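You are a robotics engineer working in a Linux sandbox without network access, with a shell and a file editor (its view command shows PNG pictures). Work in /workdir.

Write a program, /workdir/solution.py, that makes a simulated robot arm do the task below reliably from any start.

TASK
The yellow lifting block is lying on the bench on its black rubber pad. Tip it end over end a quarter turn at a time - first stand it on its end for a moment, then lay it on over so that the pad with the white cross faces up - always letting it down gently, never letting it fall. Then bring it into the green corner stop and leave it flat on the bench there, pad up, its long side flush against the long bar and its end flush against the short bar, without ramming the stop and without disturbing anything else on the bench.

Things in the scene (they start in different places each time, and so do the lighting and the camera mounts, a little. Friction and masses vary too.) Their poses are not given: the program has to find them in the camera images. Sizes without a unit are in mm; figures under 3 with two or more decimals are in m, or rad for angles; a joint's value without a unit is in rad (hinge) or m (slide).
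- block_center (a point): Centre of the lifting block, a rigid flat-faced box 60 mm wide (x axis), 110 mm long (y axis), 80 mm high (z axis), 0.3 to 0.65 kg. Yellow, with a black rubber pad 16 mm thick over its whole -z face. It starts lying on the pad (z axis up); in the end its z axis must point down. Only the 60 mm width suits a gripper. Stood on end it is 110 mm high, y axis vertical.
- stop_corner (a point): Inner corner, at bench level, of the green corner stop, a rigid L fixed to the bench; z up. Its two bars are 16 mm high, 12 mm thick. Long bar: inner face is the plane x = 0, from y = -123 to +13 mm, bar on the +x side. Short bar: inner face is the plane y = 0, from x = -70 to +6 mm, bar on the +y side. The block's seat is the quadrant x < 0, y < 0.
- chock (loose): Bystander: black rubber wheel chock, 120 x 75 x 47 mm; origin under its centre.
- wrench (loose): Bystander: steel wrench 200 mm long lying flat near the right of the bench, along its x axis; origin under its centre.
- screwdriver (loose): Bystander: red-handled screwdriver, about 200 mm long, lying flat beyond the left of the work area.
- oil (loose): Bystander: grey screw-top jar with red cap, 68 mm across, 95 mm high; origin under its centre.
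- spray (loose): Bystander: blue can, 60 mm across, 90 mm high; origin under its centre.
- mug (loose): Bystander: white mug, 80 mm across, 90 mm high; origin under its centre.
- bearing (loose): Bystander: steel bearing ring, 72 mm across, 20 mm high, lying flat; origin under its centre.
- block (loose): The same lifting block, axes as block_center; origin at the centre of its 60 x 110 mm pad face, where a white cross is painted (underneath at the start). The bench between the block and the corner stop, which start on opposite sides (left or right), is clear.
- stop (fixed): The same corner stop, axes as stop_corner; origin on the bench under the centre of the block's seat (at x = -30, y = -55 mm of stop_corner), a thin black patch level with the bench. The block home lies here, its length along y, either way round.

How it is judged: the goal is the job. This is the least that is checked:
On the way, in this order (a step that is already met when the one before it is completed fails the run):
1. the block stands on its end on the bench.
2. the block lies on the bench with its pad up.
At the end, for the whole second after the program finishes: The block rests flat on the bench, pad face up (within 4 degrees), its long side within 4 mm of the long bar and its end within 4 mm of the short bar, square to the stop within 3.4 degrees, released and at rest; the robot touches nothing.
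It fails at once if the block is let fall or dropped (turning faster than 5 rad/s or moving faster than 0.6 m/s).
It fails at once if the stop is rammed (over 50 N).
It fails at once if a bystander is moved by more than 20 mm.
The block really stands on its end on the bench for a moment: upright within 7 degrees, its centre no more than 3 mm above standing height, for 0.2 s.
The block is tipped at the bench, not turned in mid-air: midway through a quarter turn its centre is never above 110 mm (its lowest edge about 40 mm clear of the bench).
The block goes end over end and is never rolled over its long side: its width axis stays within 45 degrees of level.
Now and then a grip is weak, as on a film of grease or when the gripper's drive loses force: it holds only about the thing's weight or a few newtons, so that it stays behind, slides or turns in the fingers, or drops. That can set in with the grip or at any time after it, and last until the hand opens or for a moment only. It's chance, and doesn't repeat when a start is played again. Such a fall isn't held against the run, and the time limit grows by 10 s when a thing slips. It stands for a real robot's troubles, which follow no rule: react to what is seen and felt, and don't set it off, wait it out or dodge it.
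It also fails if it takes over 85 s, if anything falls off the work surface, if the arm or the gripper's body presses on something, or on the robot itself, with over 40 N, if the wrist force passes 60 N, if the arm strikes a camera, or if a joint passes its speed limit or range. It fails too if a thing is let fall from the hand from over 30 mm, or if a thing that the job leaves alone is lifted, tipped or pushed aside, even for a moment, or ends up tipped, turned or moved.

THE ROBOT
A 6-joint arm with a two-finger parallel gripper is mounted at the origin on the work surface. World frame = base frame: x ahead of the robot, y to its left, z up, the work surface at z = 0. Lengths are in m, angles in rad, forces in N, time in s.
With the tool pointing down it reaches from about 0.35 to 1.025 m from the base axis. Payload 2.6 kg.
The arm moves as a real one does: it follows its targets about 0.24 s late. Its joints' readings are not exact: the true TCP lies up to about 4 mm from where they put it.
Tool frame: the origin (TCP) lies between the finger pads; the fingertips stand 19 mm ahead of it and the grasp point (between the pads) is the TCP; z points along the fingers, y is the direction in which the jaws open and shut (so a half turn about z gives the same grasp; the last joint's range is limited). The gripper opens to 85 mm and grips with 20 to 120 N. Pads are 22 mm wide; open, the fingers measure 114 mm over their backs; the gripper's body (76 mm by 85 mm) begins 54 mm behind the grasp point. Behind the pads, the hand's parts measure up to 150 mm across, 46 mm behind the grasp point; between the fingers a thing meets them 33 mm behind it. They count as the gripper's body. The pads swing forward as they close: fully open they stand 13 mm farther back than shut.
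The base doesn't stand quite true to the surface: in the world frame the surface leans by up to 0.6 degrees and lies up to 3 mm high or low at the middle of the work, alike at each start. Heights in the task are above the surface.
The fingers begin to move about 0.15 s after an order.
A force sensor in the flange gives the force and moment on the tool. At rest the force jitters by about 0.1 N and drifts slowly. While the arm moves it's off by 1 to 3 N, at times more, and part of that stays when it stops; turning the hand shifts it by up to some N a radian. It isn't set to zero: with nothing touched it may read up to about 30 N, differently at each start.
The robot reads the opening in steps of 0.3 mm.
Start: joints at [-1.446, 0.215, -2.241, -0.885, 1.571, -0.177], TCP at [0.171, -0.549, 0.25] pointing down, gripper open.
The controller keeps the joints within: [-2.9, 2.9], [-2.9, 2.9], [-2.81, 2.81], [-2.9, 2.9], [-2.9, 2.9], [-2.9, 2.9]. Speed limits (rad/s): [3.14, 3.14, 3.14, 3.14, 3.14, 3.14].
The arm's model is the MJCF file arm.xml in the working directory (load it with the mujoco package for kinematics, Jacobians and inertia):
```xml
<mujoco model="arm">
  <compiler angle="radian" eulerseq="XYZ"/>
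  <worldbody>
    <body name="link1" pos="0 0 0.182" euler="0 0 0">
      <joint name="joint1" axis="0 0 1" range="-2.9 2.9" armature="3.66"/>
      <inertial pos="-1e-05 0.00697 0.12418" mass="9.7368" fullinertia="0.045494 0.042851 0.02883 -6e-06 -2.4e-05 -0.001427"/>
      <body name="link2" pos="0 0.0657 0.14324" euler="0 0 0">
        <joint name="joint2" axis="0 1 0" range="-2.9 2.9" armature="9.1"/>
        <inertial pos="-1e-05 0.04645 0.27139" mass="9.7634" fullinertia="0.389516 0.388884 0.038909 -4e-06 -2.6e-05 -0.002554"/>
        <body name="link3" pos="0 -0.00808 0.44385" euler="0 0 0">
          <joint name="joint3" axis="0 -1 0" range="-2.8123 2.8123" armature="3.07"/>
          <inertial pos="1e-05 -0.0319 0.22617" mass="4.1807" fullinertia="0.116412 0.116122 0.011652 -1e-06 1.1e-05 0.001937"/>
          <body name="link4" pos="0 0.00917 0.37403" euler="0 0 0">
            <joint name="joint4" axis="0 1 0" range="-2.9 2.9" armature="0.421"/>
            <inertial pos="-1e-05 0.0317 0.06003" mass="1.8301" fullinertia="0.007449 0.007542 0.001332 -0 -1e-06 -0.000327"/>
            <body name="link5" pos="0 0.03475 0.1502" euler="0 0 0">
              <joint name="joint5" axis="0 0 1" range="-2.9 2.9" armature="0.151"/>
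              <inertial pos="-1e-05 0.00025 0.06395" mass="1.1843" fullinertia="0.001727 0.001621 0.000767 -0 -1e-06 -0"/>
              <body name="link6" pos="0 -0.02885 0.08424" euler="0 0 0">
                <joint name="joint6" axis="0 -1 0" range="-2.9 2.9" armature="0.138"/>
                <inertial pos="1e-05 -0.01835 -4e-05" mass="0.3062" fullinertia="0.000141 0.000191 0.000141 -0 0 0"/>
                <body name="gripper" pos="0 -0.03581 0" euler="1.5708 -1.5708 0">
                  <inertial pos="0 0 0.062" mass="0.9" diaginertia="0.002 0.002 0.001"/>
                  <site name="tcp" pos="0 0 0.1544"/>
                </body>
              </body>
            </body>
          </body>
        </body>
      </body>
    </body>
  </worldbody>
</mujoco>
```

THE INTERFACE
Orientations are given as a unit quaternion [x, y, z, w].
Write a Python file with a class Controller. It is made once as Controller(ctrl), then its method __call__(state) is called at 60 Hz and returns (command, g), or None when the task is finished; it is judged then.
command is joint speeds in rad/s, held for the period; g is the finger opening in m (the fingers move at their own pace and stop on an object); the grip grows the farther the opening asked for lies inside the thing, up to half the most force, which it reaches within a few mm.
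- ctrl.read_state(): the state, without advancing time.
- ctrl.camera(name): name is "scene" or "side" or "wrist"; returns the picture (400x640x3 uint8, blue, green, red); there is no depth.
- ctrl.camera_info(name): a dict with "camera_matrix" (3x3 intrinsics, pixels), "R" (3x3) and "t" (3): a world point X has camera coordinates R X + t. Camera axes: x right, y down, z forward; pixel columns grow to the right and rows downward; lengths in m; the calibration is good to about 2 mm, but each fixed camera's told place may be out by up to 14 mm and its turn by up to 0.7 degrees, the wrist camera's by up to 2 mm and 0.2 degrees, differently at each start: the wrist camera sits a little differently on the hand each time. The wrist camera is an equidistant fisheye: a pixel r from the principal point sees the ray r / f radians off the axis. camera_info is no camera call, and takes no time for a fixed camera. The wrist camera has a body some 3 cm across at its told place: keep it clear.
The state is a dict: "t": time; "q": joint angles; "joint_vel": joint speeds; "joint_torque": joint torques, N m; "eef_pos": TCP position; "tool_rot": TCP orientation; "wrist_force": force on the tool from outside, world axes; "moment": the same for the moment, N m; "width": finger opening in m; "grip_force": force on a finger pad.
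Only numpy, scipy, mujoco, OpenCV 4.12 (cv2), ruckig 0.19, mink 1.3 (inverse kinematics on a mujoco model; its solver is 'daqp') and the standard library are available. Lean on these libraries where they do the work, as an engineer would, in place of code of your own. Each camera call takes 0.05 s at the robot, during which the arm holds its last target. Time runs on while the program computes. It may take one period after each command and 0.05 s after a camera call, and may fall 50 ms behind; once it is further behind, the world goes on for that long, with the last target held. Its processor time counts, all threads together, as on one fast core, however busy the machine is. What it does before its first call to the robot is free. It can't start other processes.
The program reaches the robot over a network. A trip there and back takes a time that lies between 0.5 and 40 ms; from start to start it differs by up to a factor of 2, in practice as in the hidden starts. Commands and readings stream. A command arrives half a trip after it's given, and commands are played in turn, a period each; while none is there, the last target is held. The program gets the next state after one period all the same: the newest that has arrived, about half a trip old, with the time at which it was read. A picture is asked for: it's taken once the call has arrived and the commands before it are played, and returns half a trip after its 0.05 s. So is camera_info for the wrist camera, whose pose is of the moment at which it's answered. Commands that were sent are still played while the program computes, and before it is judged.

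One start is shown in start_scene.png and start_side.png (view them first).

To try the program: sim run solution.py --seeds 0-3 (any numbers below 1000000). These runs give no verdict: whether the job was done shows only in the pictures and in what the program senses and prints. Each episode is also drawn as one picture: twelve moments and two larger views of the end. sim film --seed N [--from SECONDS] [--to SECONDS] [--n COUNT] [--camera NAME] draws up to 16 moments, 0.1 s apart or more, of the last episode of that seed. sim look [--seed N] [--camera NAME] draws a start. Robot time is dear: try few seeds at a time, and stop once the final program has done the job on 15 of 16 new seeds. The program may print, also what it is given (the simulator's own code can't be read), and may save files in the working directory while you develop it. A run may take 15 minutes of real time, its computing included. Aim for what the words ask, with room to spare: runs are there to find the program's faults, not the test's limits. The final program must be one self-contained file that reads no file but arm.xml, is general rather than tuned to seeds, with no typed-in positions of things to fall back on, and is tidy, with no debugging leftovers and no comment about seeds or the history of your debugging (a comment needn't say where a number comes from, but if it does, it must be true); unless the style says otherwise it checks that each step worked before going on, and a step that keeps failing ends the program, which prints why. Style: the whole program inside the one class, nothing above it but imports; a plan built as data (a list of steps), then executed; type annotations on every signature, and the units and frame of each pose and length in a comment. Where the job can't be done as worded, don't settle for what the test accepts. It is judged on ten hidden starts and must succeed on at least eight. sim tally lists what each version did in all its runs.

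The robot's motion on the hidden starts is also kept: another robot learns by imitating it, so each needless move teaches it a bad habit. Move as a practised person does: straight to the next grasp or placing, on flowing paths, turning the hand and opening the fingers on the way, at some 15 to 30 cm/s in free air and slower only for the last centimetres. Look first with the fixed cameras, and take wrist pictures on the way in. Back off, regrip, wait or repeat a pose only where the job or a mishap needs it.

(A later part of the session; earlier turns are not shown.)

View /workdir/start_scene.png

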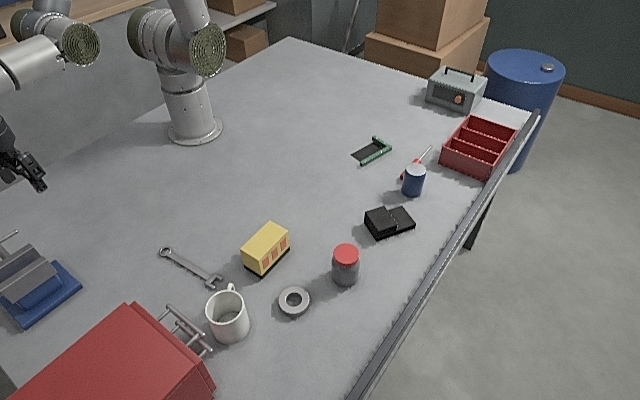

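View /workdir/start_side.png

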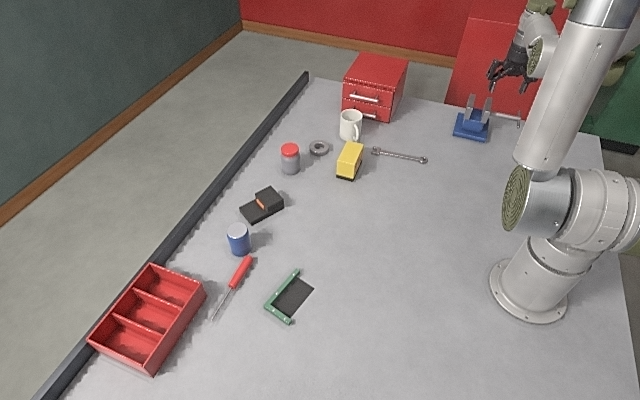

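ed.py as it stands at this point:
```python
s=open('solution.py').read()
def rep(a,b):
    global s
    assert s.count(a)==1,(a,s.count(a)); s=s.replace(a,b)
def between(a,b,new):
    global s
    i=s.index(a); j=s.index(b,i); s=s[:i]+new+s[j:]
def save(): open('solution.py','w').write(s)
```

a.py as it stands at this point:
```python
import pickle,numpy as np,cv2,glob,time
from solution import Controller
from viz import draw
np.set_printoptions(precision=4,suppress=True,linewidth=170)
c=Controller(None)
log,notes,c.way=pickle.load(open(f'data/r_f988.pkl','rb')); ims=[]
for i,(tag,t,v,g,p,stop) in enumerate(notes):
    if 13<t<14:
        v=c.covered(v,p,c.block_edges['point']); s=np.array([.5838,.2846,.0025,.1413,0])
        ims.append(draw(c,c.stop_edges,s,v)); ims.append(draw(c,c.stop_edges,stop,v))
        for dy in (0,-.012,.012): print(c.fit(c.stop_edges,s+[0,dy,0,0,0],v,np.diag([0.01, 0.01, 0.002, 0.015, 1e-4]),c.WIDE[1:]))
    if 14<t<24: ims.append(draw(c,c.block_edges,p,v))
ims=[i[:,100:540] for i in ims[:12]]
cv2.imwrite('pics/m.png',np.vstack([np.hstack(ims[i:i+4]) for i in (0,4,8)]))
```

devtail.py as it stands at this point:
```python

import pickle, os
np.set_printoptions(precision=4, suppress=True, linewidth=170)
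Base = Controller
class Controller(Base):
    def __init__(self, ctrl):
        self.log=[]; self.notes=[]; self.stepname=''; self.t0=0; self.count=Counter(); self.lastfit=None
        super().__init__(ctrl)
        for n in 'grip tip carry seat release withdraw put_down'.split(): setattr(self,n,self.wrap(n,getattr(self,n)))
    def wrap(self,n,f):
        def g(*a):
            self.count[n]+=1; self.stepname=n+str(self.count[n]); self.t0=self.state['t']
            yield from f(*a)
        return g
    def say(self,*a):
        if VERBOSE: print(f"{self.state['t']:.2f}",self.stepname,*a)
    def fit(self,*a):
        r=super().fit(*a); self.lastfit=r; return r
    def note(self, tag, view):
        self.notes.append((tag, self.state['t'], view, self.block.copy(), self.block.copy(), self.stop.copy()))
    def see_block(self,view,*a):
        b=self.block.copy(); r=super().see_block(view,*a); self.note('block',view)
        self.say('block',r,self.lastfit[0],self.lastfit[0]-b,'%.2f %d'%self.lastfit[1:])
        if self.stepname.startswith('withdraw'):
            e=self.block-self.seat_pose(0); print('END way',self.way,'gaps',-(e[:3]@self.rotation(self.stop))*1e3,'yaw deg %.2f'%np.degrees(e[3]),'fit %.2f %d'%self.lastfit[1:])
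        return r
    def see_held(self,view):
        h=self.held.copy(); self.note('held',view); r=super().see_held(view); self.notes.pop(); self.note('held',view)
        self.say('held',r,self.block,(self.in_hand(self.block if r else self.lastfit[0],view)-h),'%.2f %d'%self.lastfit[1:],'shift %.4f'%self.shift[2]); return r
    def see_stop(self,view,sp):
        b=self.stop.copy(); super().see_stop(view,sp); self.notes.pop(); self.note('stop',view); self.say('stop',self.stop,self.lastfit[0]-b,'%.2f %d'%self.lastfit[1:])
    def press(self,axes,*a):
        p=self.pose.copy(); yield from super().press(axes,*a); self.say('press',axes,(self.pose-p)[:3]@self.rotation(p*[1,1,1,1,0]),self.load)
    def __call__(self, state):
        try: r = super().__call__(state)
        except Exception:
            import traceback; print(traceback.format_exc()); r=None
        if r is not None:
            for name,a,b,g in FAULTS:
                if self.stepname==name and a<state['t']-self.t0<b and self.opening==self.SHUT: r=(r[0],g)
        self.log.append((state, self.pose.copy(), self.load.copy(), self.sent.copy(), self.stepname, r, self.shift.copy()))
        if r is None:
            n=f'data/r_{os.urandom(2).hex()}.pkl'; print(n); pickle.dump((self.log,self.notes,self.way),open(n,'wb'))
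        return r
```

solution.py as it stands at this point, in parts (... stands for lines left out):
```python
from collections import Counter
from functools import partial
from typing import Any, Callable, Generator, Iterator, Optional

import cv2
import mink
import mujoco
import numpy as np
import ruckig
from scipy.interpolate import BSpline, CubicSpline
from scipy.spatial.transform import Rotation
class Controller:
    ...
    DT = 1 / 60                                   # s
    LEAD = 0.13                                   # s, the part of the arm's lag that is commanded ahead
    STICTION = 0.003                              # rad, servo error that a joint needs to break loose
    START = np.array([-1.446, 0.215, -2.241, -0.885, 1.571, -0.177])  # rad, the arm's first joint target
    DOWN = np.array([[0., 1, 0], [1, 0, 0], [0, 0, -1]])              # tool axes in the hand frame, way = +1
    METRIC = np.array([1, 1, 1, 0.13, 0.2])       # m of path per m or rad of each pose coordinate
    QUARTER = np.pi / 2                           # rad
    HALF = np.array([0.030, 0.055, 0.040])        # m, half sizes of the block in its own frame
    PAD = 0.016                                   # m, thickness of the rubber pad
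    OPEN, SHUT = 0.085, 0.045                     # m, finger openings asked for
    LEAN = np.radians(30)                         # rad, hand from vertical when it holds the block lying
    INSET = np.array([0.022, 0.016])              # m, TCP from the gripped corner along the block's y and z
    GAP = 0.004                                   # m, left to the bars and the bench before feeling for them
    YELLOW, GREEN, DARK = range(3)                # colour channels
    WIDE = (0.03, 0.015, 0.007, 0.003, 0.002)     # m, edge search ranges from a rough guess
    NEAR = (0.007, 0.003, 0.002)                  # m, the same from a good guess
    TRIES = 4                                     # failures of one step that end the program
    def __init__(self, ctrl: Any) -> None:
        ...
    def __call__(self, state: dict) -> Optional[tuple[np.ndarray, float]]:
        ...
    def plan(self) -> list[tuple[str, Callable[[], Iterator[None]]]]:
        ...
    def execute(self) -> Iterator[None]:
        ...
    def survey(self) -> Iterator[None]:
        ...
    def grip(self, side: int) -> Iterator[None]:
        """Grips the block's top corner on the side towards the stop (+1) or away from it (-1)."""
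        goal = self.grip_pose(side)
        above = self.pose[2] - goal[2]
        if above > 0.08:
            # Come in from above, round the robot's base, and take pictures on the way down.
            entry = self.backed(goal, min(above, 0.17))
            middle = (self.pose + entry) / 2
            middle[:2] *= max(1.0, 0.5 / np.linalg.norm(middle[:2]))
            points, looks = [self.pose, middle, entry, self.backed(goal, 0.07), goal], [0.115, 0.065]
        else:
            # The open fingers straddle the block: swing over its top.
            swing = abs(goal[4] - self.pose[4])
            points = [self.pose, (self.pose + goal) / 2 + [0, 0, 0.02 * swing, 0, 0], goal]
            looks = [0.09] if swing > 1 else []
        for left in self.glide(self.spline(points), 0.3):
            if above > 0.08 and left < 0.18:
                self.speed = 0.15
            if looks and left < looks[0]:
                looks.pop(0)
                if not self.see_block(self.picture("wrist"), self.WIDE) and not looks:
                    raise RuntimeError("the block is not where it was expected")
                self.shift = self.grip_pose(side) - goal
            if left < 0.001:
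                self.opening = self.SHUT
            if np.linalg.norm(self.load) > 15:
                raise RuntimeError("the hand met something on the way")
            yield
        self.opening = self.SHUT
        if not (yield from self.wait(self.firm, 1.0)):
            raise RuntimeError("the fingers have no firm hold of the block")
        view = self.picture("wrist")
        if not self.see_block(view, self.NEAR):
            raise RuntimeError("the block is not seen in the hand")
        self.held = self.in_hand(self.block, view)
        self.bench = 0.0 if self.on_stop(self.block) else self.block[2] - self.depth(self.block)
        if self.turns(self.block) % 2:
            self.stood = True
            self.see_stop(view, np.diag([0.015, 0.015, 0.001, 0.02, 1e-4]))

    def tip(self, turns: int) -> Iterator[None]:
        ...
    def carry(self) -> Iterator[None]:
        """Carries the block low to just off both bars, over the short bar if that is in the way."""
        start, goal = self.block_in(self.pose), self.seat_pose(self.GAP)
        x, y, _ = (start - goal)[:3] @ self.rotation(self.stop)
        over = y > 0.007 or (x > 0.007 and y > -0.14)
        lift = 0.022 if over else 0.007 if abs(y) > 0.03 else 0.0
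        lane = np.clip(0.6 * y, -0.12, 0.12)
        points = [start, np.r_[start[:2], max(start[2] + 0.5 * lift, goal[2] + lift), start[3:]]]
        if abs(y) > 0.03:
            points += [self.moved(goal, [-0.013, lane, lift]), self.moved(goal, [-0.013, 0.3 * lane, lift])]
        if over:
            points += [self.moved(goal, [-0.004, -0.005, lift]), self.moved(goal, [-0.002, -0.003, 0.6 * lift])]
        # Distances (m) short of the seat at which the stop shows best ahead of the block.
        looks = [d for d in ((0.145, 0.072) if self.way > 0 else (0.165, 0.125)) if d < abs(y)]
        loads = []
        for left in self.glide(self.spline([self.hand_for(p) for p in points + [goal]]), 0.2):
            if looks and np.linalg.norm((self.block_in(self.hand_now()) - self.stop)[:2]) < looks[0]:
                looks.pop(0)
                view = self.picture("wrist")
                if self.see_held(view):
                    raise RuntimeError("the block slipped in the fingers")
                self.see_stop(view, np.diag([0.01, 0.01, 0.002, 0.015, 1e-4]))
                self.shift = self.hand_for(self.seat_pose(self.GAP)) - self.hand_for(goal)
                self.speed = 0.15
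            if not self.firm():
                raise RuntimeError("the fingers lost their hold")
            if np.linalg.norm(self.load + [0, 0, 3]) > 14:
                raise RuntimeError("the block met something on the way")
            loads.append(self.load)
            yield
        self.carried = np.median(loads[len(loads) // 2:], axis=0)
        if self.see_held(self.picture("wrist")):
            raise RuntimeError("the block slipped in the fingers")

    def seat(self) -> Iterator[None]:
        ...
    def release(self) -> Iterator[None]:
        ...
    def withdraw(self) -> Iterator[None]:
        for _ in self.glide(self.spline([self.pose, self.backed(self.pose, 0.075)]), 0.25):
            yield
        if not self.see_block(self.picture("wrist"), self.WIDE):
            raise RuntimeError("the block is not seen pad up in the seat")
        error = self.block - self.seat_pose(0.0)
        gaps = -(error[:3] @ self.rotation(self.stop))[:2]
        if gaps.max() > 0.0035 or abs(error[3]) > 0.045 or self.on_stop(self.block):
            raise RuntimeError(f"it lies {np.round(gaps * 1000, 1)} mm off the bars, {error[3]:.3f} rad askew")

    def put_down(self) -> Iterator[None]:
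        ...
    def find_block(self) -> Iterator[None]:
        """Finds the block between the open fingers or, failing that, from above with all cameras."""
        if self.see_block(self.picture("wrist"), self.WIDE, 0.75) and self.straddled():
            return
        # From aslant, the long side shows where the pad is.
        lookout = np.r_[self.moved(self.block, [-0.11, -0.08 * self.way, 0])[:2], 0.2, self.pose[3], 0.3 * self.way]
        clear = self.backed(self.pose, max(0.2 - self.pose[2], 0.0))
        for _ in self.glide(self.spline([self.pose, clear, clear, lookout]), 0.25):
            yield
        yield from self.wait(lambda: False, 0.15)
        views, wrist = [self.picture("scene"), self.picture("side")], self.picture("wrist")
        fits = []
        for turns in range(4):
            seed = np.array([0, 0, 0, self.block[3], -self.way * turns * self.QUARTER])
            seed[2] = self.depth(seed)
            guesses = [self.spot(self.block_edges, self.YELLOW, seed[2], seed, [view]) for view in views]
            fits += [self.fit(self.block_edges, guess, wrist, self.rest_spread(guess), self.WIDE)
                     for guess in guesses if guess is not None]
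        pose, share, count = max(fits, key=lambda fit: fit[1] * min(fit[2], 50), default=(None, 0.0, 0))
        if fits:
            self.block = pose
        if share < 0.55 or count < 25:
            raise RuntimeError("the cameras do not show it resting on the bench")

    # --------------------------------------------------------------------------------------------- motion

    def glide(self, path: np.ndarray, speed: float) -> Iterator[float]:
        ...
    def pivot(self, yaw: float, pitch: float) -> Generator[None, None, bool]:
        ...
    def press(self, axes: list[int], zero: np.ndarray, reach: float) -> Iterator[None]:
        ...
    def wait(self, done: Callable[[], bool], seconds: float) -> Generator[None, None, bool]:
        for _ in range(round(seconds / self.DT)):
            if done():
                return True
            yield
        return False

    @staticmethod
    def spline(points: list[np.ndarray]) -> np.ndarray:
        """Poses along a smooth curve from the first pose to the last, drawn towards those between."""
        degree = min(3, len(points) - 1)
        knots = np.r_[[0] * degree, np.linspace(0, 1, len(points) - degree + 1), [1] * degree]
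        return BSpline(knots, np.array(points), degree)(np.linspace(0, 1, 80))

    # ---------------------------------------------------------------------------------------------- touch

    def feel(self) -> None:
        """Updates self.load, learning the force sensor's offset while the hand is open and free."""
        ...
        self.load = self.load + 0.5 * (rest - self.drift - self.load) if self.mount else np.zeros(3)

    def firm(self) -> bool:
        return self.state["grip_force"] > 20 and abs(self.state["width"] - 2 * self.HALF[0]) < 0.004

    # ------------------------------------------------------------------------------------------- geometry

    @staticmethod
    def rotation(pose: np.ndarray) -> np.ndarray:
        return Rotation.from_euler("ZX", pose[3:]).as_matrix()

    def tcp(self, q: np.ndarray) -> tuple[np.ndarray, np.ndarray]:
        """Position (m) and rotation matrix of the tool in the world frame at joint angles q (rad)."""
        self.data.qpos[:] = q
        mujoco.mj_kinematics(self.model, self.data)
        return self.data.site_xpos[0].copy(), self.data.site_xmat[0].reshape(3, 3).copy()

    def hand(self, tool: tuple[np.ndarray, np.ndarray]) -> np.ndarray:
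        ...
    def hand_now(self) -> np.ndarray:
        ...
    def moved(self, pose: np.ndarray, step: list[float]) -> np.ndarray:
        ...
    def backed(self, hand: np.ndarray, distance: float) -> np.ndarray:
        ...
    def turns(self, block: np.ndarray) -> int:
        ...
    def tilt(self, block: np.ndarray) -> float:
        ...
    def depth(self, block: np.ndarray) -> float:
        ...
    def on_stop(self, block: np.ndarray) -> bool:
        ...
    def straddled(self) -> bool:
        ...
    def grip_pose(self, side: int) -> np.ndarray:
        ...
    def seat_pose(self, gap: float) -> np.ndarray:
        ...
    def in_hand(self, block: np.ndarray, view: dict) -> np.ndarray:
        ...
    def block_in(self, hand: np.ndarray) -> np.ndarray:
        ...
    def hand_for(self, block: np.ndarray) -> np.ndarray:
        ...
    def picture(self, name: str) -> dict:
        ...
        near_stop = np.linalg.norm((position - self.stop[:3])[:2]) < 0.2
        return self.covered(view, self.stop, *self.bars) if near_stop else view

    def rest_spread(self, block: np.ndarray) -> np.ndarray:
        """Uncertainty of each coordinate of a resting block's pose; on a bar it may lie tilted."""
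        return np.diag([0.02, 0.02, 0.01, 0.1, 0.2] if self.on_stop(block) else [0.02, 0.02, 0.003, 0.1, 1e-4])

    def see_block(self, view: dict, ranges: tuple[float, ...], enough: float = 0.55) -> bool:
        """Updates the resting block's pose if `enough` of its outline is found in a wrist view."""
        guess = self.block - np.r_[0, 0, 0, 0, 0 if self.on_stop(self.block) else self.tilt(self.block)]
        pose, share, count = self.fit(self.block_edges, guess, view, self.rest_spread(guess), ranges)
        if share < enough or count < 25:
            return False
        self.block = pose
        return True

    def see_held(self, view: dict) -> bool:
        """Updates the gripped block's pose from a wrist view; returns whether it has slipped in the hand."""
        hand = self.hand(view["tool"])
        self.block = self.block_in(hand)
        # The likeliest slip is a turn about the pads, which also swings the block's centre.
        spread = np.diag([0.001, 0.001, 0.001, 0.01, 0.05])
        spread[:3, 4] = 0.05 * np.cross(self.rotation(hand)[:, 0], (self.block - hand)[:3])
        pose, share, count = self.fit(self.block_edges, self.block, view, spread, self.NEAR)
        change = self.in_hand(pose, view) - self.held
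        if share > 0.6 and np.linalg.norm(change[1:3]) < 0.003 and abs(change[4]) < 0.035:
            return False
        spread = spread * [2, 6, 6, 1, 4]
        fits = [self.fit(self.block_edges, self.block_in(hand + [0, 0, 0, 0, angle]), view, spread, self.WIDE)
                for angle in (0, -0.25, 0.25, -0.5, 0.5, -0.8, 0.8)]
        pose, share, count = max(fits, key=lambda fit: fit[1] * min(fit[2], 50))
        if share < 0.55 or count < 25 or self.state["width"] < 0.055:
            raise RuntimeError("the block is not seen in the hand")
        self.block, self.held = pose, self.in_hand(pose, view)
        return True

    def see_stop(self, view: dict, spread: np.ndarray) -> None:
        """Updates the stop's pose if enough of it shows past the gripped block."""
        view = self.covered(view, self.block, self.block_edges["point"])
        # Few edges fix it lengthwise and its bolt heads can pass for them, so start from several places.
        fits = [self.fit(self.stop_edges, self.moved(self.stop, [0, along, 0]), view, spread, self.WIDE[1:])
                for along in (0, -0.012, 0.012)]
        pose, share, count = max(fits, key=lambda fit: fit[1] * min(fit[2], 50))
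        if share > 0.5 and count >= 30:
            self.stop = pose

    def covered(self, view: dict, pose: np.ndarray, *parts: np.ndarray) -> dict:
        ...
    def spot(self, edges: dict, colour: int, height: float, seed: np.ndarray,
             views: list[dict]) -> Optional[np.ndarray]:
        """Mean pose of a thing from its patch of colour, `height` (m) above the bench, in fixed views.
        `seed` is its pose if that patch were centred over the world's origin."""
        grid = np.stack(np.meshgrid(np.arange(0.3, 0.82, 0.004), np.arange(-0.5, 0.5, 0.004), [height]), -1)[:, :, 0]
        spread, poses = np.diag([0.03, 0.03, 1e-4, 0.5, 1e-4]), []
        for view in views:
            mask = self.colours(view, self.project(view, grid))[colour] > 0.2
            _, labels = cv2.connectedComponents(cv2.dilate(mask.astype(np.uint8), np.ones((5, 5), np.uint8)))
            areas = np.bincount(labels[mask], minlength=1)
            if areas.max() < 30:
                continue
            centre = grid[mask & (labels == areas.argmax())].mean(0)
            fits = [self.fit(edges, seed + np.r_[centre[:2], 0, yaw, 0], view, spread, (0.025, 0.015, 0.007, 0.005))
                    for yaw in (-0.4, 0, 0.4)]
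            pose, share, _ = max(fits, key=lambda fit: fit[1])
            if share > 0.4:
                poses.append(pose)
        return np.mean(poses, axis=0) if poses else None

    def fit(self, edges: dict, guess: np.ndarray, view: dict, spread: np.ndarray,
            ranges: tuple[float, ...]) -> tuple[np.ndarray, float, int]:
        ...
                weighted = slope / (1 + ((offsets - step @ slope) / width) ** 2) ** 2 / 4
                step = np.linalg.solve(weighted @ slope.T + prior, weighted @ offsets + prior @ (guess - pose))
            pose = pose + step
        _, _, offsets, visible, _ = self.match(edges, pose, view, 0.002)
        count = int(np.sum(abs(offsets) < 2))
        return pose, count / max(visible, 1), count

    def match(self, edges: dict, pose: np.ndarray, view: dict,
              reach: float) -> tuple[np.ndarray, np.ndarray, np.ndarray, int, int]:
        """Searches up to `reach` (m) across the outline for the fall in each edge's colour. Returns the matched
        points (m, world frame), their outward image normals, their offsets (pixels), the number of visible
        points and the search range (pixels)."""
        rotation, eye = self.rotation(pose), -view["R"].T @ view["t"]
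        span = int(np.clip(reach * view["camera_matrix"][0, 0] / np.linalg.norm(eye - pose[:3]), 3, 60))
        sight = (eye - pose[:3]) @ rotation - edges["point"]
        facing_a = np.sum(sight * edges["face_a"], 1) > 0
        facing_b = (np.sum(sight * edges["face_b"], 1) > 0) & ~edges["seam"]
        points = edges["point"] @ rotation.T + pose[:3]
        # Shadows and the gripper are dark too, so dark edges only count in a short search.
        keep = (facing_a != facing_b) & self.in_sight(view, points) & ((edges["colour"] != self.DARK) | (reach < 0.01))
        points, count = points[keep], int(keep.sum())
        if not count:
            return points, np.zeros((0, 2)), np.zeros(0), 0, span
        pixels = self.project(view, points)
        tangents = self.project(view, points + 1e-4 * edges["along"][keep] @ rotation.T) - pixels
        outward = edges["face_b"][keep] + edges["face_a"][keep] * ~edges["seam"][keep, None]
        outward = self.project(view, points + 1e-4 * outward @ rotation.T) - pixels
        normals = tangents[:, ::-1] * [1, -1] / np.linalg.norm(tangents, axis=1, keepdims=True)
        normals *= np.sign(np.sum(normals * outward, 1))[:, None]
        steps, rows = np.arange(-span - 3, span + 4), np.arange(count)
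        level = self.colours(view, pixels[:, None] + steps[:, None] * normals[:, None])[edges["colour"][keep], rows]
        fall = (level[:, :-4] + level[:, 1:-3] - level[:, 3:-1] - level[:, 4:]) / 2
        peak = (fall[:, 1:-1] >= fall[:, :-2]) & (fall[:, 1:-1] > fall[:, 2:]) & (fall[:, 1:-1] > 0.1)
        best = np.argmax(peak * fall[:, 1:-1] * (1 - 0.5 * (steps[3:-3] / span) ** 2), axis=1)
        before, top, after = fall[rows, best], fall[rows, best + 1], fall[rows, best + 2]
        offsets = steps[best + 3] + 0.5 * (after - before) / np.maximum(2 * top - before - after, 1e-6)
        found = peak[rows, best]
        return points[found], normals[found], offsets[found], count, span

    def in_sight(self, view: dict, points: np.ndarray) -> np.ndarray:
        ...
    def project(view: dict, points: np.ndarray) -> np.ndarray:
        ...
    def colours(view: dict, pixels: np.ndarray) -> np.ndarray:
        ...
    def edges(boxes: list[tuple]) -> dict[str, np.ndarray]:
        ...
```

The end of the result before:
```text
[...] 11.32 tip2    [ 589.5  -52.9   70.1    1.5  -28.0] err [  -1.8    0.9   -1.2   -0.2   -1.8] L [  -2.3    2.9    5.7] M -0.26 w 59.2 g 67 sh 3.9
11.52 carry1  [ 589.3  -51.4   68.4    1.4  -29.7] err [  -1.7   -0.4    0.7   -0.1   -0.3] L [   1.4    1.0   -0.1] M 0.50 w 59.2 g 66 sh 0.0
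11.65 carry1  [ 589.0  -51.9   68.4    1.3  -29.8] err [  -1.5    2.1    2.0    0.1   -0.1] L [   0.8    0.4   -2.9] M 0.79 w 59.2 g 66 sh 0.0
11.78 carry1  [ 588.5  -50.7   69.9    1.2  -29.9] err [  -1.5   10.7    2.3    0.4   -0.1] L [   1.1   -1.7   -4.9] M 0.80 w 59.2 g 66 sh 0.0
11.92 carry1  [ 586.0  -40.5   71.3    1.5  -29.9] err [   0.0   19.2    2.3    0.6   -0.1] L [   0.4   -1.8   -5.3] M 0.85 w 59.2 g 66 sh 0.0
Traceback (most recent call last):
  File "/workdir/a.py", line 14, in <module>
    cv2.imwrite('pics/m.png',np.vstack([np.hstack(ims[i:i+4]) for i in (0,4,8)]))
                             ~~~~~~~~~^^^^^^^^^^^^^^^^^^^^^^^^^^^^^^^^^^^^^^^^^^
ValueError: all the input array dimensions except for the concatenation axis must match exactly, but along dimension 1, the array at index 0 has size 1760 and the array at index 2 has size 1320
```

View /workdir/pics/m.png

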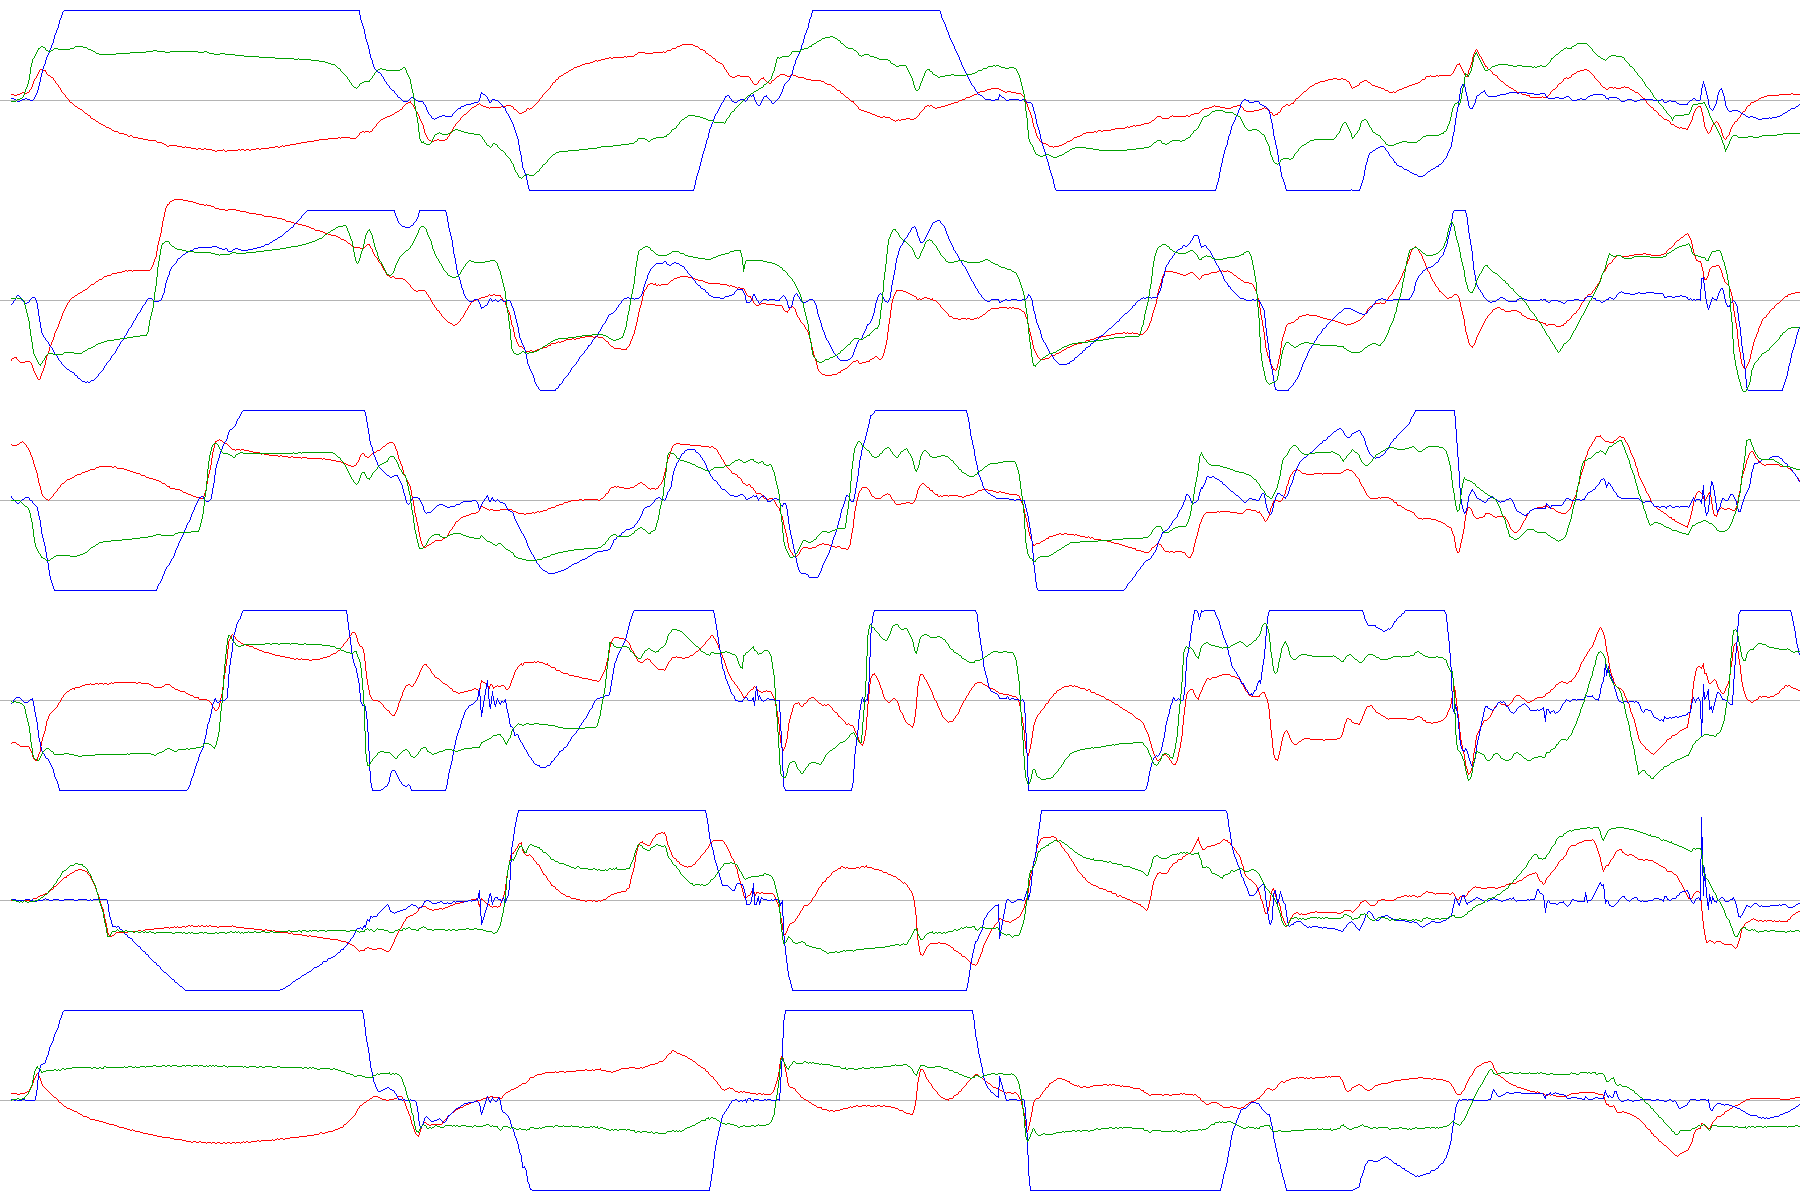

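```bash
cd /workdir; sed -i 's/ims=\[i\[:,100:540\] for i in ims\[:12\]\]/ims=[i[:,100:540] for i in (ims+ims)[:12]]/' a.py; python a.py >/dev/null
```

View /workdir/pics/m.png

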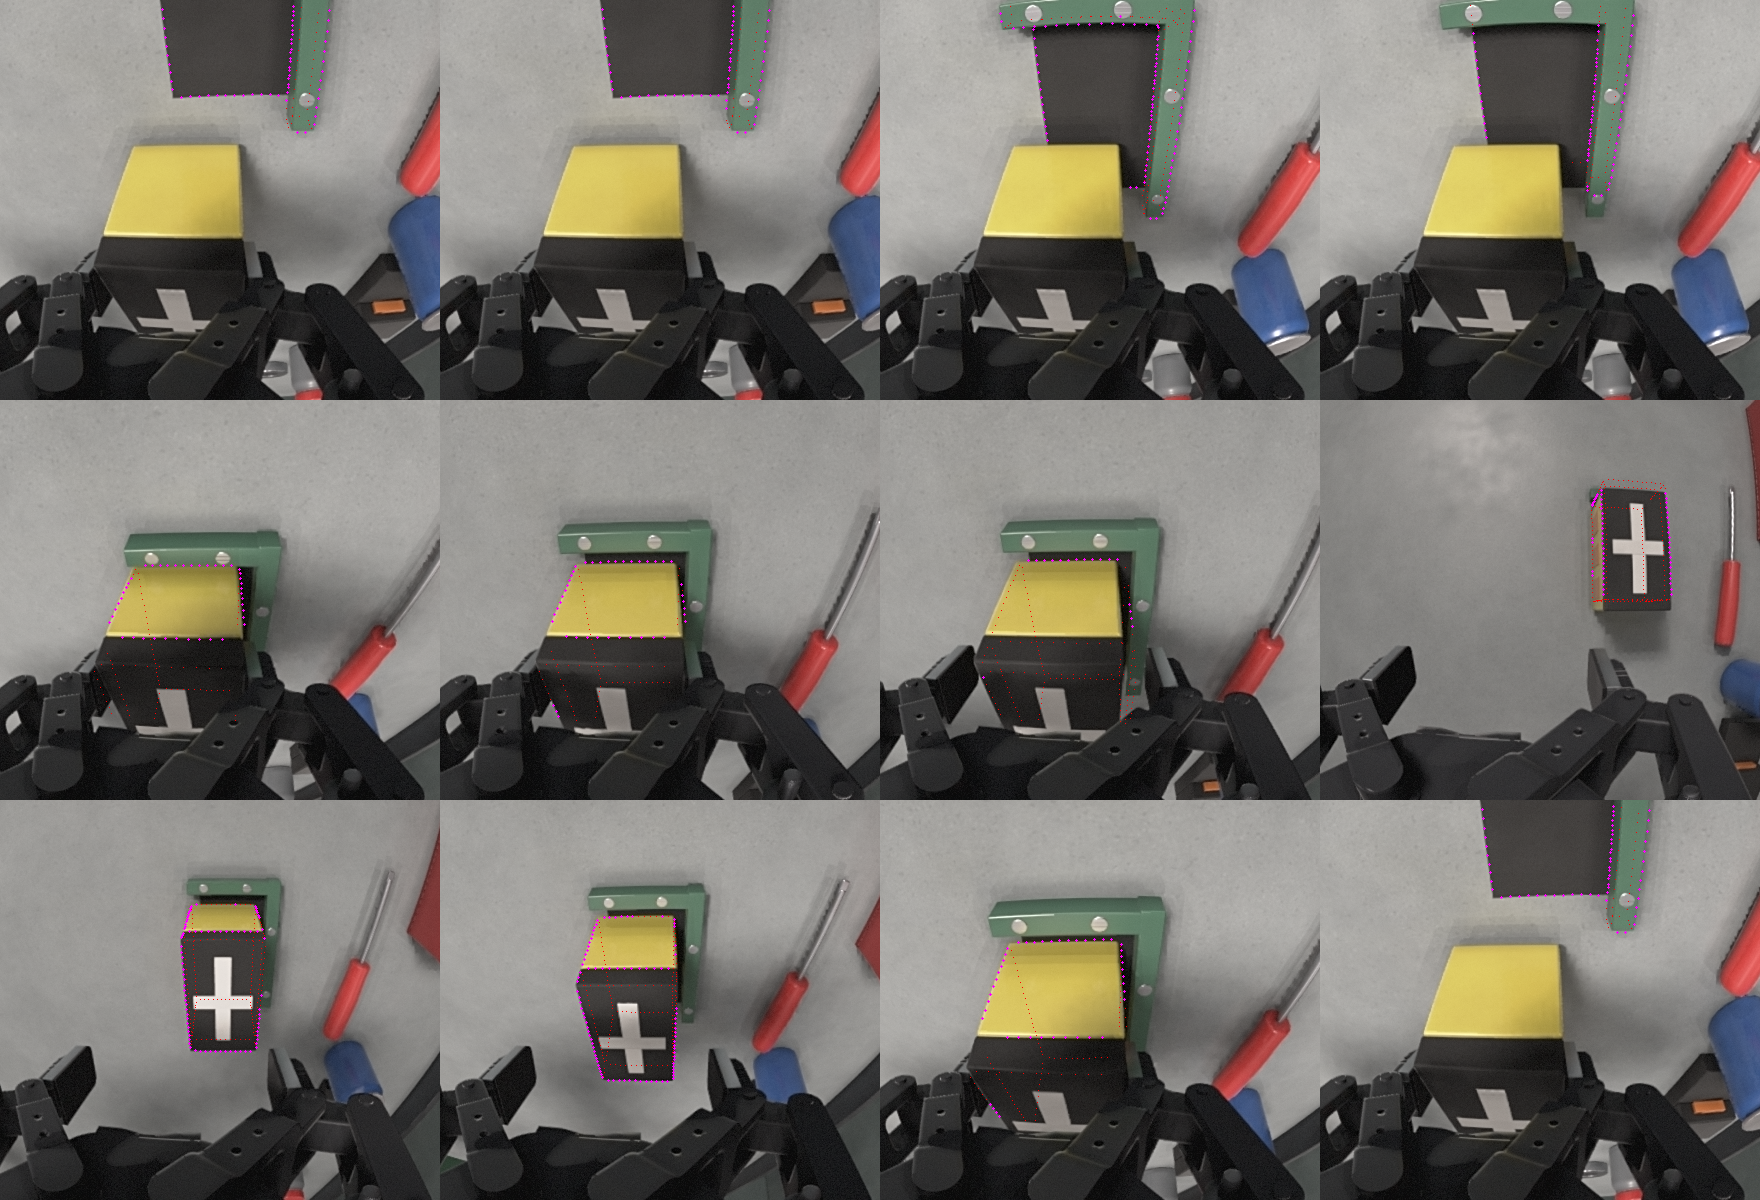

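```bash
cd /workdir; python - <<'E'
from ed import *
s0="max(fits, key=lambda fit: fit[1] * min(fit[2], 50))"
import ed
ed.s=ed.s.replace(s0,"self.best(fits)")
rep("max(fits, key=lambda fit: fit[1])","self.best(fits)")
between("        fits = []\n        for turns","        if share < 0.55 or count < 25:\n            raise RuntimeError(\"the cameras",'''        fits = []
        for turns in range(4):
            seed = np.array([0, 0, 0, self.block[3], -self.way * turns * self.QUARTER])
            seed[2] = self.depth(seed)
            guess = self.spot(self.block_edges, self.YELLOW, seed[2], seed, views)
            if guess is not None:
                spread = self.rest_spread(guess)
                fits += [self.fit(self.block_edges, guess, wrist, spread, self.WIDE)]
                fits += [self.fit(self.block_edges, self.moved(guess, [x, y, 0]), wrist, spread, self.NEAR * 2)
                         for x, y in product((-0.012, 0, 0.012), (-0.02, -0.01, 0, 0.01, 0.02))]
        if not fits:
            raise RuntimeError("neither fixed camera shows it")
        self.block, share, count = self.best(fits)
''')
rep("from functools import partial\n","from functools import partial\nfrom itertools import product\n")
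rep("[-0.11, -0.08 * self.way, 0]","[-0.14, -0.08 * self.way, 0]")
rep("self.WIDE, 0.75)","0.65)")
rep('self.see_block(self.picture("wrist"), self.WIDE) and not','self.see_block(self.picture("wrist")) and not')
rep('self.see_block(self.picture("wrist"), self.WIDE):','self.see_block(self.picture("wrist")):')
rep("self.see_block(view, self.NEAR)","self.see_block(view)")
rep("view: dict, ranges: tuple[float, ...], enough","view: dict, enough")
rep("pose, share, count = self.fit(self.block_edges, guess, view, self.rest_spread(guess), ranges)","""pose, share, count = self.best([self.fit(self.block_edges, guess, view, self.rest_spread(guess), ranges)
                                        for ranges in (self.WIDE, self.NEAR)])""")
rep('''        if self.turns(self.block) % 2:
            self.stood = True
            self.see_stop(view, np.diag([0.015, 0.015, 0.001, 0.02, 1e-4]))
''','''        self.stood |= self.turns(self.block) % 2 == 1
        if self.turns(self.block):
            self.see_stop(view)
''')
rep("self.see_stop(view, np.diag([0.01, 0.01, 0.002, 0.015, 1e-4]))","self.see_stop(view)")
rep("def see_stop(self, view: dict, spread: np.ndarray)","def see_stop(self, view: dict)")
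rep('''        # Few edges fix it''','''        spread = np.diag([0.01, 0.01, 0.002, 0.02, 1e-4])
        # Few edges fix it''')
rep('''    def match(self''','''    @staticmethod
    def best(fits: list[tuple[np.ndarray, float, int]]) -> tuple[np.ndarray, float, int]:
        return max(fits, key=lambda fit: fit[1] ** 2 * fit[2])

    def match(self''')
save()
d=open('devtail.py').read()
d=d.replace("def see_stop(self,view,sp)","def see_stop(self,view)").replace("see_stop(view,sp)","see_stop(view)")
d=d.replace("    def note(","    def best(self,f):\n        r=Base.best(f); self.lastfit=r; return r\n    def picture(self,n):\n        v=super().picture(n); self.lastview=v; return v\n    def plan(self):\n        if 'tool' in self.lastview: self.note('plan',self.lastview); self.say('plan',self.block,self.lastfit[1:])\n        return super().plan()\n    def note(")
open('devtail.py','w').write(d)
E
cat > a.py <<'E'
import pickle,numpy as np,cv2,glob,time
from solution import Controller
np.set_printoptions(precision=4,suppress=True,linewidth=170)
c=Controller(None); c.state={'width':.06}
for f in ('f988','a5dc','a813'):
    log,notes,c.way=pickle.load(open(f'data/r_{f}.pkl','rb'))
    for i,(tag,t,v,g,p,stop) in enumerate(notes):
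        c.block=p.copy()
        if tag=='stop' or (f=='f988' and abs(t-23.32)<.1):
          o=[]
          for dy in (-.015,0,.015):
            c.stop=np.array([.574,.2845+dy,0,.12,0]) if f!='a813' else np.array([.574,-.2105+dy,0,-.07,0])
            c.see_stop(v); o.append(c.stop[:4])
          print(f,round(t,2),*o)
E
python a.py
```

```text
f988 9.06 [0.5822 0.2849 0.0007 0.1294] [ 0.5819  0.2885 -0.0003  0.1317] [ 0.5817  0.2895 -0.0005  0.1297]
f988 13.12 [0.5837 0.2846 0.0026 0.1434] [0.5838 0.2846 0.0025 0.1431] [0.5819 0.2998 0.0021 0.1383]
f988 13.55 [0.5841 0.2844 0.0028 0.1483] [0.5841 0.2844 0.0028 0.1483] [0.5841 0.2844 0.0029 0.148 ]
f988 23.32 [ 0.5852  0.2825 -0.0001  0.1427] [ 0.5851  0.2826 -0.0001  0.1427] [0.585  0.2827 0.0003 0.1418]
a5dc 9.16 [ 0.5819  0.2875 -0.0001  0.1317] [0.5821 0.2853 0.0005 0.1323] [ 0.5818  0.289  -0.0005  0.1329]
a5dc 16.97 [0.584  0.2846 0.0018 0.1413] [0.574  0.2845 0.     0.12  ] [0.574  0.2995 0.     0.12  ]
a5dc 17.49 [0.5839 0.2846 0.0031 0.147 ] [0.5839 0.2846 0.003  0.1473] [0.5839 0.2847 0.0031 0.1472]
a813 10.39 [ 0.5646 -0.2169 -0.0028 -0.0525] [ 0.5644 -0.2151 -0.002  -0.0525] [ 0.5642 -0.2112 -0.0006 -0.0537]
a813 13.84 [ 0.5638 -0.2068  0.0009 -0.0569] [ 0.5637 -0.2069  0.0007 -0.0574] [ 0.5638 -0.2067  0.0006 -0.0575]
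a813 14.04 [ 0.5639 -0.2104  0.0007 -0.0479] [ 0.564  -0.2103  0.0007 -0.0466] [ 0.5639 -0.2104  0.0007 -0.0486]
```

```bash
cd /workdir; sed -i 's/else (0.165, 0.125)/else (0.145, 0.055)/' solution.py; sed -i 's/v=super().picture(n); self.lastview=v;/t=self.state["t"]; v=super().picture(n); self.span=self.state["t"]-t; self.lastview=v;/; s/self.say(.stop.,self.stop,/self.say("stop span %.3f"%self.span,self.stop,/' devtail.py; . ./mk.sh; mk 1 []; sim run dev.py --seeds 0,3,4,5
```

```text
seed 0: ran (19.3 s, 0.07 s of it while the program computed)
  peaks (forces smoothed over 0.04 s; joint_speed as a share of its limit): {'wrist_N': 16.2, 'joint_speed': 0.55}
  printed:
    2.42 grip1 block True [ 0.5714 -0.275   0.0396 -0.2682 -0.    ] [ 0.0111 -0.0112 -0.0004  0.0243  0.    ] 0.80 97
    2.79 grip1 block True [ 0.5718 -0.2762  0.0404 -0.2736 -0.    ] [ 0.0004 -0.0011  0.0008 -0.0054 -0.    ] 1.00 68
    3.83 grip1 block True [ 0.5724 -0.2756  0.0386 -0.2719 -0.    ] [ 0.0005  0.0005 -0.0018  0.0017  0.    ] 0.97 56
    6.29 tip1 held False [ 0.5902 -0.18    0.0575  0.0031 -1.5653] [0.     0.0001 0.0006 0.     0.0127] 0.81 48 shift -0.0002
    6.29 tip1 press [2] [0. 0. 0.] [2.4118 0.8224 5.6968]
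    8.09 grip2 block True [ 0.5904 -0.1818  0.0544  0.0187 -1.5708] [ 0.0003 -0.0018 -0.0031  0.0156 -0.0055] 0.98 63
    9.06 grip2 block True [ 0.5903 -0.1819  0.0531  0.0161 -1.5708] [-0.0001 -0.0001 -0.0013 -0.0026  0.    ] 0.85 55
    9.06 grip2 stop span 0.050 [ 0.5818  0.2892 -0.0004  0.1298  0.    ] [ 0.0078 -0.0096 -0.0004  0.0142  0.    ] 0.72 124
    11.82 tip2 held False [ 0.5908 -0.0857  0.0415  0.0243 -3.1396] [ 0.0001 -0.0013 -0.0002  0.      0.005 ] 0.86 55 shift 0.0028
    11.82 tip2 press [2] [0. 0. 0.] [-1.8932 -1.4447  1.7939]
    13.45 carry1 held False [ 0.5759  0.1457  0.0501  0.1121 -3.1442] [ 0.0001 -0.0014 -0.0002  0.      0.0026] 0.83 55 shift 0.0000
    13.45 carry1 stop span 0.050 [0.5838 0.2845 0.0023 0.1471 0.    ] [ 0.002  -0.0047  0.0027  0.0173 -0.    ] 0.97 60
    13.88 carry1 held False [ 0.5755  0.2137  0.0528  0.1426 -3.1421] [ 0.0006 -0.0007  0.0001  0.      0.0121] 0.83 53 shift 0.0027
    13.88 carry1 stop span 0.050 [0.584  0.2846 0.0032 0.1502 0.    ] [0.0002 0.0001 0.0009 0.0031 0.    ] 0.77 99
    14.60 carry1 held False [ 0.5799  0.2792  0.0454  0.151  -3.1413] [ 0.0005 -0.0009  0.0001  0.      0.0077] 0.77 37 shift 0.0036
    16.63 seat1 press [1, 0, 2] [ 0.0035  0.0064 -0.0047] [-6.3012 -7.4823  9.8406]
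    16.68 seat1 held False [ 0.5835  0.2853  0.0433  0.1504 -3.1456] [ 0.0005 -0.001   0.0001  0.      0.0077] 0.80 35 shift 0.0036
    17.93 withdraw1 block True [ 0.5835  0.2812  0.0417  0.1488 -3.1416] [ 0.     -0.0041 -0.0016 -0.0016  0.004 ] 0.82 84
    END way 1 gaps [1.0314 3.313  1.484 ] yaw deg -0.08 fit 0.82 84
    the block is seated in the corner stop, pad up
    data/r_beb6.pkl
seed 3: ran (20.15 s, 0.07 s of it while the program computed)
  peaks (forces smoothed over 0.04 s; joint_speed as a share of its limit): {'wrist_N': 10.79, 'joint_speed': 0.47}
  printed:
    3.64 grip1 block True [ 0.5249  0.248   0.0425  0.0608 -0.    ] [-0.0056  0.0078  0.0025 -0.0082  0.    ] 0.78 90
    4.01 grip1 block True [0.5254 0.2486 0.0427 0.0617 0.    ] [0.0005 0.0006 0.0002 0.0009 0.    ] 1.00 68
    5.04 grip1 block True [0.5258 0.248  0.041  0.0634 0.    ] [ 0.0004 -0.0007 -0.0018  0.0016  0.    ] 0.96 55
    7.46 tip1 held False [0.5306 0.1523 0.0575 0.0317 1.5593] [ 0.0003  0.0007 -0.001   0.      0.019 ] 0.84 48 shift -0.0014
    7.46 tip1 press [2] [0. 0. 0.] [-1.3991 -1.251   2.8742]
    9.26 grip2 block True [0.5302 0.1529 0.0556 0.0401 1.5708] [-0.0004  0.0006 -0.0019  0.0084  0.0115] 0.97 64
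    10.22 grip2 block True [0.5299 0.1531 0.0549 0.0426 1.5708] [-0.0002  0.0003 -0.0007  0.0024 -0.    ] 0.92 61
    10.22 grip2 stop span 0.050 [ 0.5292 -0.2785 -0.0008 -0.2021  0.    ] [-0.0009  0.0061 -0.0008  0.0012  0.    ] 0.68 117
    12.64 tip2 held False [0.5336 0.0579 0.0428 0.0289 3.1315] [-0.0004 -0.     -0.0011  0.     -0.0019] 0.97 64 shift 0.0021
    13.04 tip2 press [2] [ 0.      0.     -0.0017] [-3.7989  1.6077  5.197 ]
    14.52 carry1 held False [ 0.5298 -0.1365  0.066  -0.1587  3.14  ] [-0.0004 -0.0002 -0.0011  0.     -0.0061] 0.92 61 shift 0.0000
    14.52 carry1 stop span 0.058 [ 0.5288 -0.276   0.0001 -0.1945  0.    ] [-0.0005  0.0025  0.001   0.0076  0.    ] 0.70 71
    15.13 carry1 held False [ 0.5224 -0.2216  0.0646 -0.1936  3.1422] [ 0.     -0.0012 -0.001   0.     -0.0241] 0.89 58 shift 0.0010
    15.13 carry1 stop span 0.050 [ 0.5282 -0.2762  0.0005 -0.195   0.    ] [-0.0005 -0.0002  0.0003 -0.0005  0.    ] 0.84 71
    15.85 carry1 held False [ 0.5237 -0.2798  0.0439 -0.1957  3.1429] [-0.0002 -0.0003 -0.001   0.     -0.0087] 0.92 56 shift 0.0013
    17.48 seat1 press [1, 0, 2] [ 0.0022  0.0042 -0.0043] [-5.5461  1.5496 10.2667]
    17.53 seat1 held False [ 0.5276 -0.2749  0.0408 -0.1957  3.1433] [-0.0001 -0.0006 -0.001   0.     -0.013 ] 0.92 55 shift 0.0013
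    18.78 withdraw1 block True [ 0.5275 -0.2746  0.0386 -0.1951  3.1416] [-0.      0.0003 -0.0021  0.0006 -0.0017] 0.95 110
    END way -1 gaps [ 1.0329 -1.435   1.8395] yaw deg -0.01 fit 0.95 110
    the block is seated in the corner stop, pad up
    data/r_ba19.pkl
seed 4: ran (21.27 s, 0.05 s of it while the program computed)
  peaks (forces smoothed over 0.04 s; joint_speed as a share of its limit): {'wrist_N': 20.65, 'joint_speed': 0.63}
  printed:
    2.51 grip1 block True [ 0.596  -0.2523  0.0397 -0.2354  0.    ] [ 0.0115 -0.0031 -0.0003  0.0071  0.    ] 0.75 92
    2.86 grip1 block True [ 0.5968 -0.2505  0.0372 -0.2362  0.    ] [ 0.0008  0.0018 -0.0026 -0.0007  0.    ] 0.81 99
    3.89 grip1 block True [ 0.5966 -0.251   0.0362 -0.2369  0.    ] [-0.0002 -0.0004 -0.001  -0.0007 -0.    ] 0.88 51
    6.50 tip1 held False [ 0.6042 -0.1561  0.0549  0.2078 -1.5716] [ 0.0005  0.0003 -0.0005  0.     -0.0024] 0.88 51 shift -0.0011
    6.50 tip1 press [2] [0. 0. 0.] [1.4624 4.1173 4.9499]
    8.28 grip2 block True [ 0.603  -0.1531  0.0522  0.2221 -1.5708] [-0.0012  0.003  -0.0026  0.0144  0.0008] 0.97 64
    9.25 grip2 block True [ 0.6021 -0.152   0.0518  0.22   -1.5708] [-0.0009  0.0011 -0.0004 -0.0021  0.    ] 0.94 63
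    9.25 grip2 stop span 0.050 [ 0.5652  0.249  -0.0013 -0.1975  0.    ] [ 0.0094  0.0038 -0.0013 -0.0015  0.    ] 0.60 104
    11.92 tip2 held False [ 0.5833 -0.0599  0.0387  0.2612 -3.1294] [ 0.0001 -0.0009 -0.0008  0.     -0.0116] 0.93 62 shift -0.0016
    12.32 tip2 held False [ 0.5833 -0.06    0.0407  0.2582 -3.1344] [ 0.     -0.0009 -0.0008  0.     -0.0121] 0.93 62 shift -0.0007
    12.72 tip2 press [2] [ 0.      0.     -0.0017] [-7.1493  1.7147  9.7339]
    12.7 s: could not carry the block to the stop: the block met something on the way
    13.07 put_down1 held False [ 0.5838 -0.0593  0.0397  0.2574 -3.1499] [ 0.0001 -0.0008 -0.0009  0.     -0.0088] 0.88 59 shift 0.0000
    13.07 put_down1 press [2] [0. 0. 0.] [-4.1358  1.3025  4.1859]
    13.46 put_down1 block True [ 0.5843 -0.0608  0.0381  0.2664 -3.1416] [ 0.0005 -0.0015 -0.0016  0.0091  0.0083] 0.87 78
    13.46 put_down1 plan [ 0.5843 -0.0608  0.0381  0.2664 -3.1416] (0.8666666666666667, 78)
    14.11 grip3 block True [ 0.5848 -0.0608  0.0381  0.2749 -3.1416] [ 0.0005  0.     -0.      0.0085  0.    ] 0.89 59
    14.11 grip3 stop span 0.050 [ 0.5652  0.249  -0.0013 -0.1975  0.    ] [0. 0. 0. 0. 0.] 0.00 0
    15.49 carry2 held False [ 0.5388  0.1095  0.0472 -0.0968 -3.1423] [-0.0004  0.0003 -0.0004  0.      0.0119] 0.86 57 shift 0.0000
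    15.49 carry2 stop span 0.050 [ 0.5663  0.242   0.0001 -0.1837  0.    ] [ 0.0011 -0.007   0.0014  0.0137 -0.    ] 0.95 60
    15.94 carry2 held False [ 0.5379  0.1766  0.0487 -0.1696 -3.1435] [-0.0001  0.0012 -0.0004  0.      0.0268] 0.82 55 shift 0.0014
    15.94 carry2 stop span 0.050 [ 0.5668  0.2418  0.0004 -0.1791  0.    ] [ 0.0005 -0.0002  0.0003  0.0046  0.    ] 0.73 94
    16.65 carry2 held False [ 0.5609  0.2379  0.0425 -0.1787 -3.1426] [-0.0001  0.0006  0.0001  0.      0.0133] 0.70 35 shift 0.0017
    18.62 seat1 press [1, 0, 2] [ 0.0018  0.0024 -0.0068] [-11.0124  -3.6153  13.616 ]
    18.67 seat1 held False [ 0.5674  0.239   0.0393 -0.1778 -3.1414] [-0.      0.0005  0.0001  0.      0.0147] 0.78 35 shift 0.0017
    19.92 withdraw1 block True [ 0.567   0.2388  0.0384 -0.1844 -3.1416] [-0.0004 -0.0002 -0.0009 -0.0067 -0.0001] 0.95 95
    END way 1 gaps [-0.6955  2.8808  1.9896] yaw deg -0.30 fit 0.95 95
    the block is seated in the corner stop, pad up
    data/r_f701.pkl
seed 5: ran (20.21 s, 0.08 s of it while the program computed)
  peaks (forces smoothed over 0.04 s; joint_speed as a share of its limit): {'wrist_N': 12.01, 'joint_speed': 0.49}
  printed:
    3.64 grip1 block True [ 0.5212  0.2418  0.0434 -0.1166 -0.    ] [-0.0001  0.0038  0.0034 -0.0025 -0.    ] 1.00 52
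    4.01 grip1 block True [ 0.5217  0.2429  0.0419 -0.1151 -0.    ] [ 0.0005  0.001  -0.0015  0.0015  0.    ] 1.00 68
    5.04 grip1 block True [ 0.5222  0.2421  0.0398 -0.1205  0.    ] [ 0.0005 -0.0007 -0.0021 -0.0053  0.    ] 0.91 52
    7.47 tip1 held False [0.5232 0.1482 0.0557 0.2201 1.5586] [ 0.0001  0.0003 -0.0008  0.      0.0166] 0.88 52 shift -0.0014
    7.71 tip1 press [2] [ 0.      0.     -0.0001] [-6.6852 -4.1552 10.9832]
    9.51 grip2 block True [0.5242 0.1463 0.0541 0.2215 1.5708] [ 0.001  -0.002  -0.0016  0.0014  0.0122] 0.88 58
    10.48 grip2 block True [0.5239 0.1466 0.0555 0.2255 1.5708] [-0.0003  0.0003  0.0014  0.004  -0.    ] 0.92 59
    10.48 grip2 stop span 0.058 [ 0.5862 -0.229  -0.0008 -0.2661  0.    ] [ 0.003  -0.0012 -0.0008  0.003   0.    ] 0.79 136
    12.90 tip2 held False [0.5468 0.0548 0.0408 0.3017 3.1341] [-0.0004  0.0002 -0.0009  0.      0.0029] 0.94 62 shift 0.0005
    13.22 tip2 press [2] [ 0.      0.     -0.0009] [-3.1603  0.729   2.84  ]
    14.48 carry1 held False [ 0.5837 -0.0859  0.066  -0.1303  3.1403] [-0.0001 -0.0002 -0.0011  0.     -0.0053] 0.89 58 shift 0.0000
    14.48 carry1 stop span 0.050 [ 0.5855 -0.2246 -0.0014 -0.2598  0.    ] [-0.0007  0.0044 -0.0005  0.0063 -0.    ] 0.82 81
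    15.12 carry1 held False [ 0.5824 -0.1704  0.0628 -0.2571  3.1405] [ 0.0003 -0.0012 -0.0007  0.     -0.0206] 0.74 49 shift -0.0005
    15.12 carry1 stop span 0.050 [ 0.5846 -0.2246 -0.0015 -0.2584  0.    ] [-0.0008 -0.     -0.0002  0.0014 -0.    ] 0.87 73
    15.82 carry1 held False [ 0.578  -0.2276  0.0415 -0.2568  3.1405] [ 0.0001 -0.0001 -0.0008  0.     -0.0027] 0.90 55 shift -0.0007
    17.52 seat1 press [1, 0, 2] [ 0.0025  0.0037 -0.0043] [-6.7608  1.1822  9.9944]
    17.57 seat1 held False [ 0.584  -0.2238  0.0393 -0.2585  3.1436] [ 0.0002 -0.0006 -0.001   0.     -0.0125] 0.87 53 shift -0.0007
    18.82 withdraw1 block True [ 0.5843 -0.2233  0.037  -0.2524  3.1416] [ 0.0003  0.0005 -0.0022  0.0061 -0.002 ] 0.91 105
    END way -1 gaps [ 0.6808 -1.223   1.4463] yaw deg 0.34 fit 0.91 105
    the block is seated in the corner stop, pad up
    data/r_d92e.pkl
seed 0 drawn, picture: /workdir/pics/film_31_0.png
seed 3 drawn, picture: /workdir/pics/film_31_3.png
seed 4 drawn, picture: /workdir/pics/film_31_4.png
seed 5 drawn, picture: /workdir/pics/film_31_5.png
4 run
```

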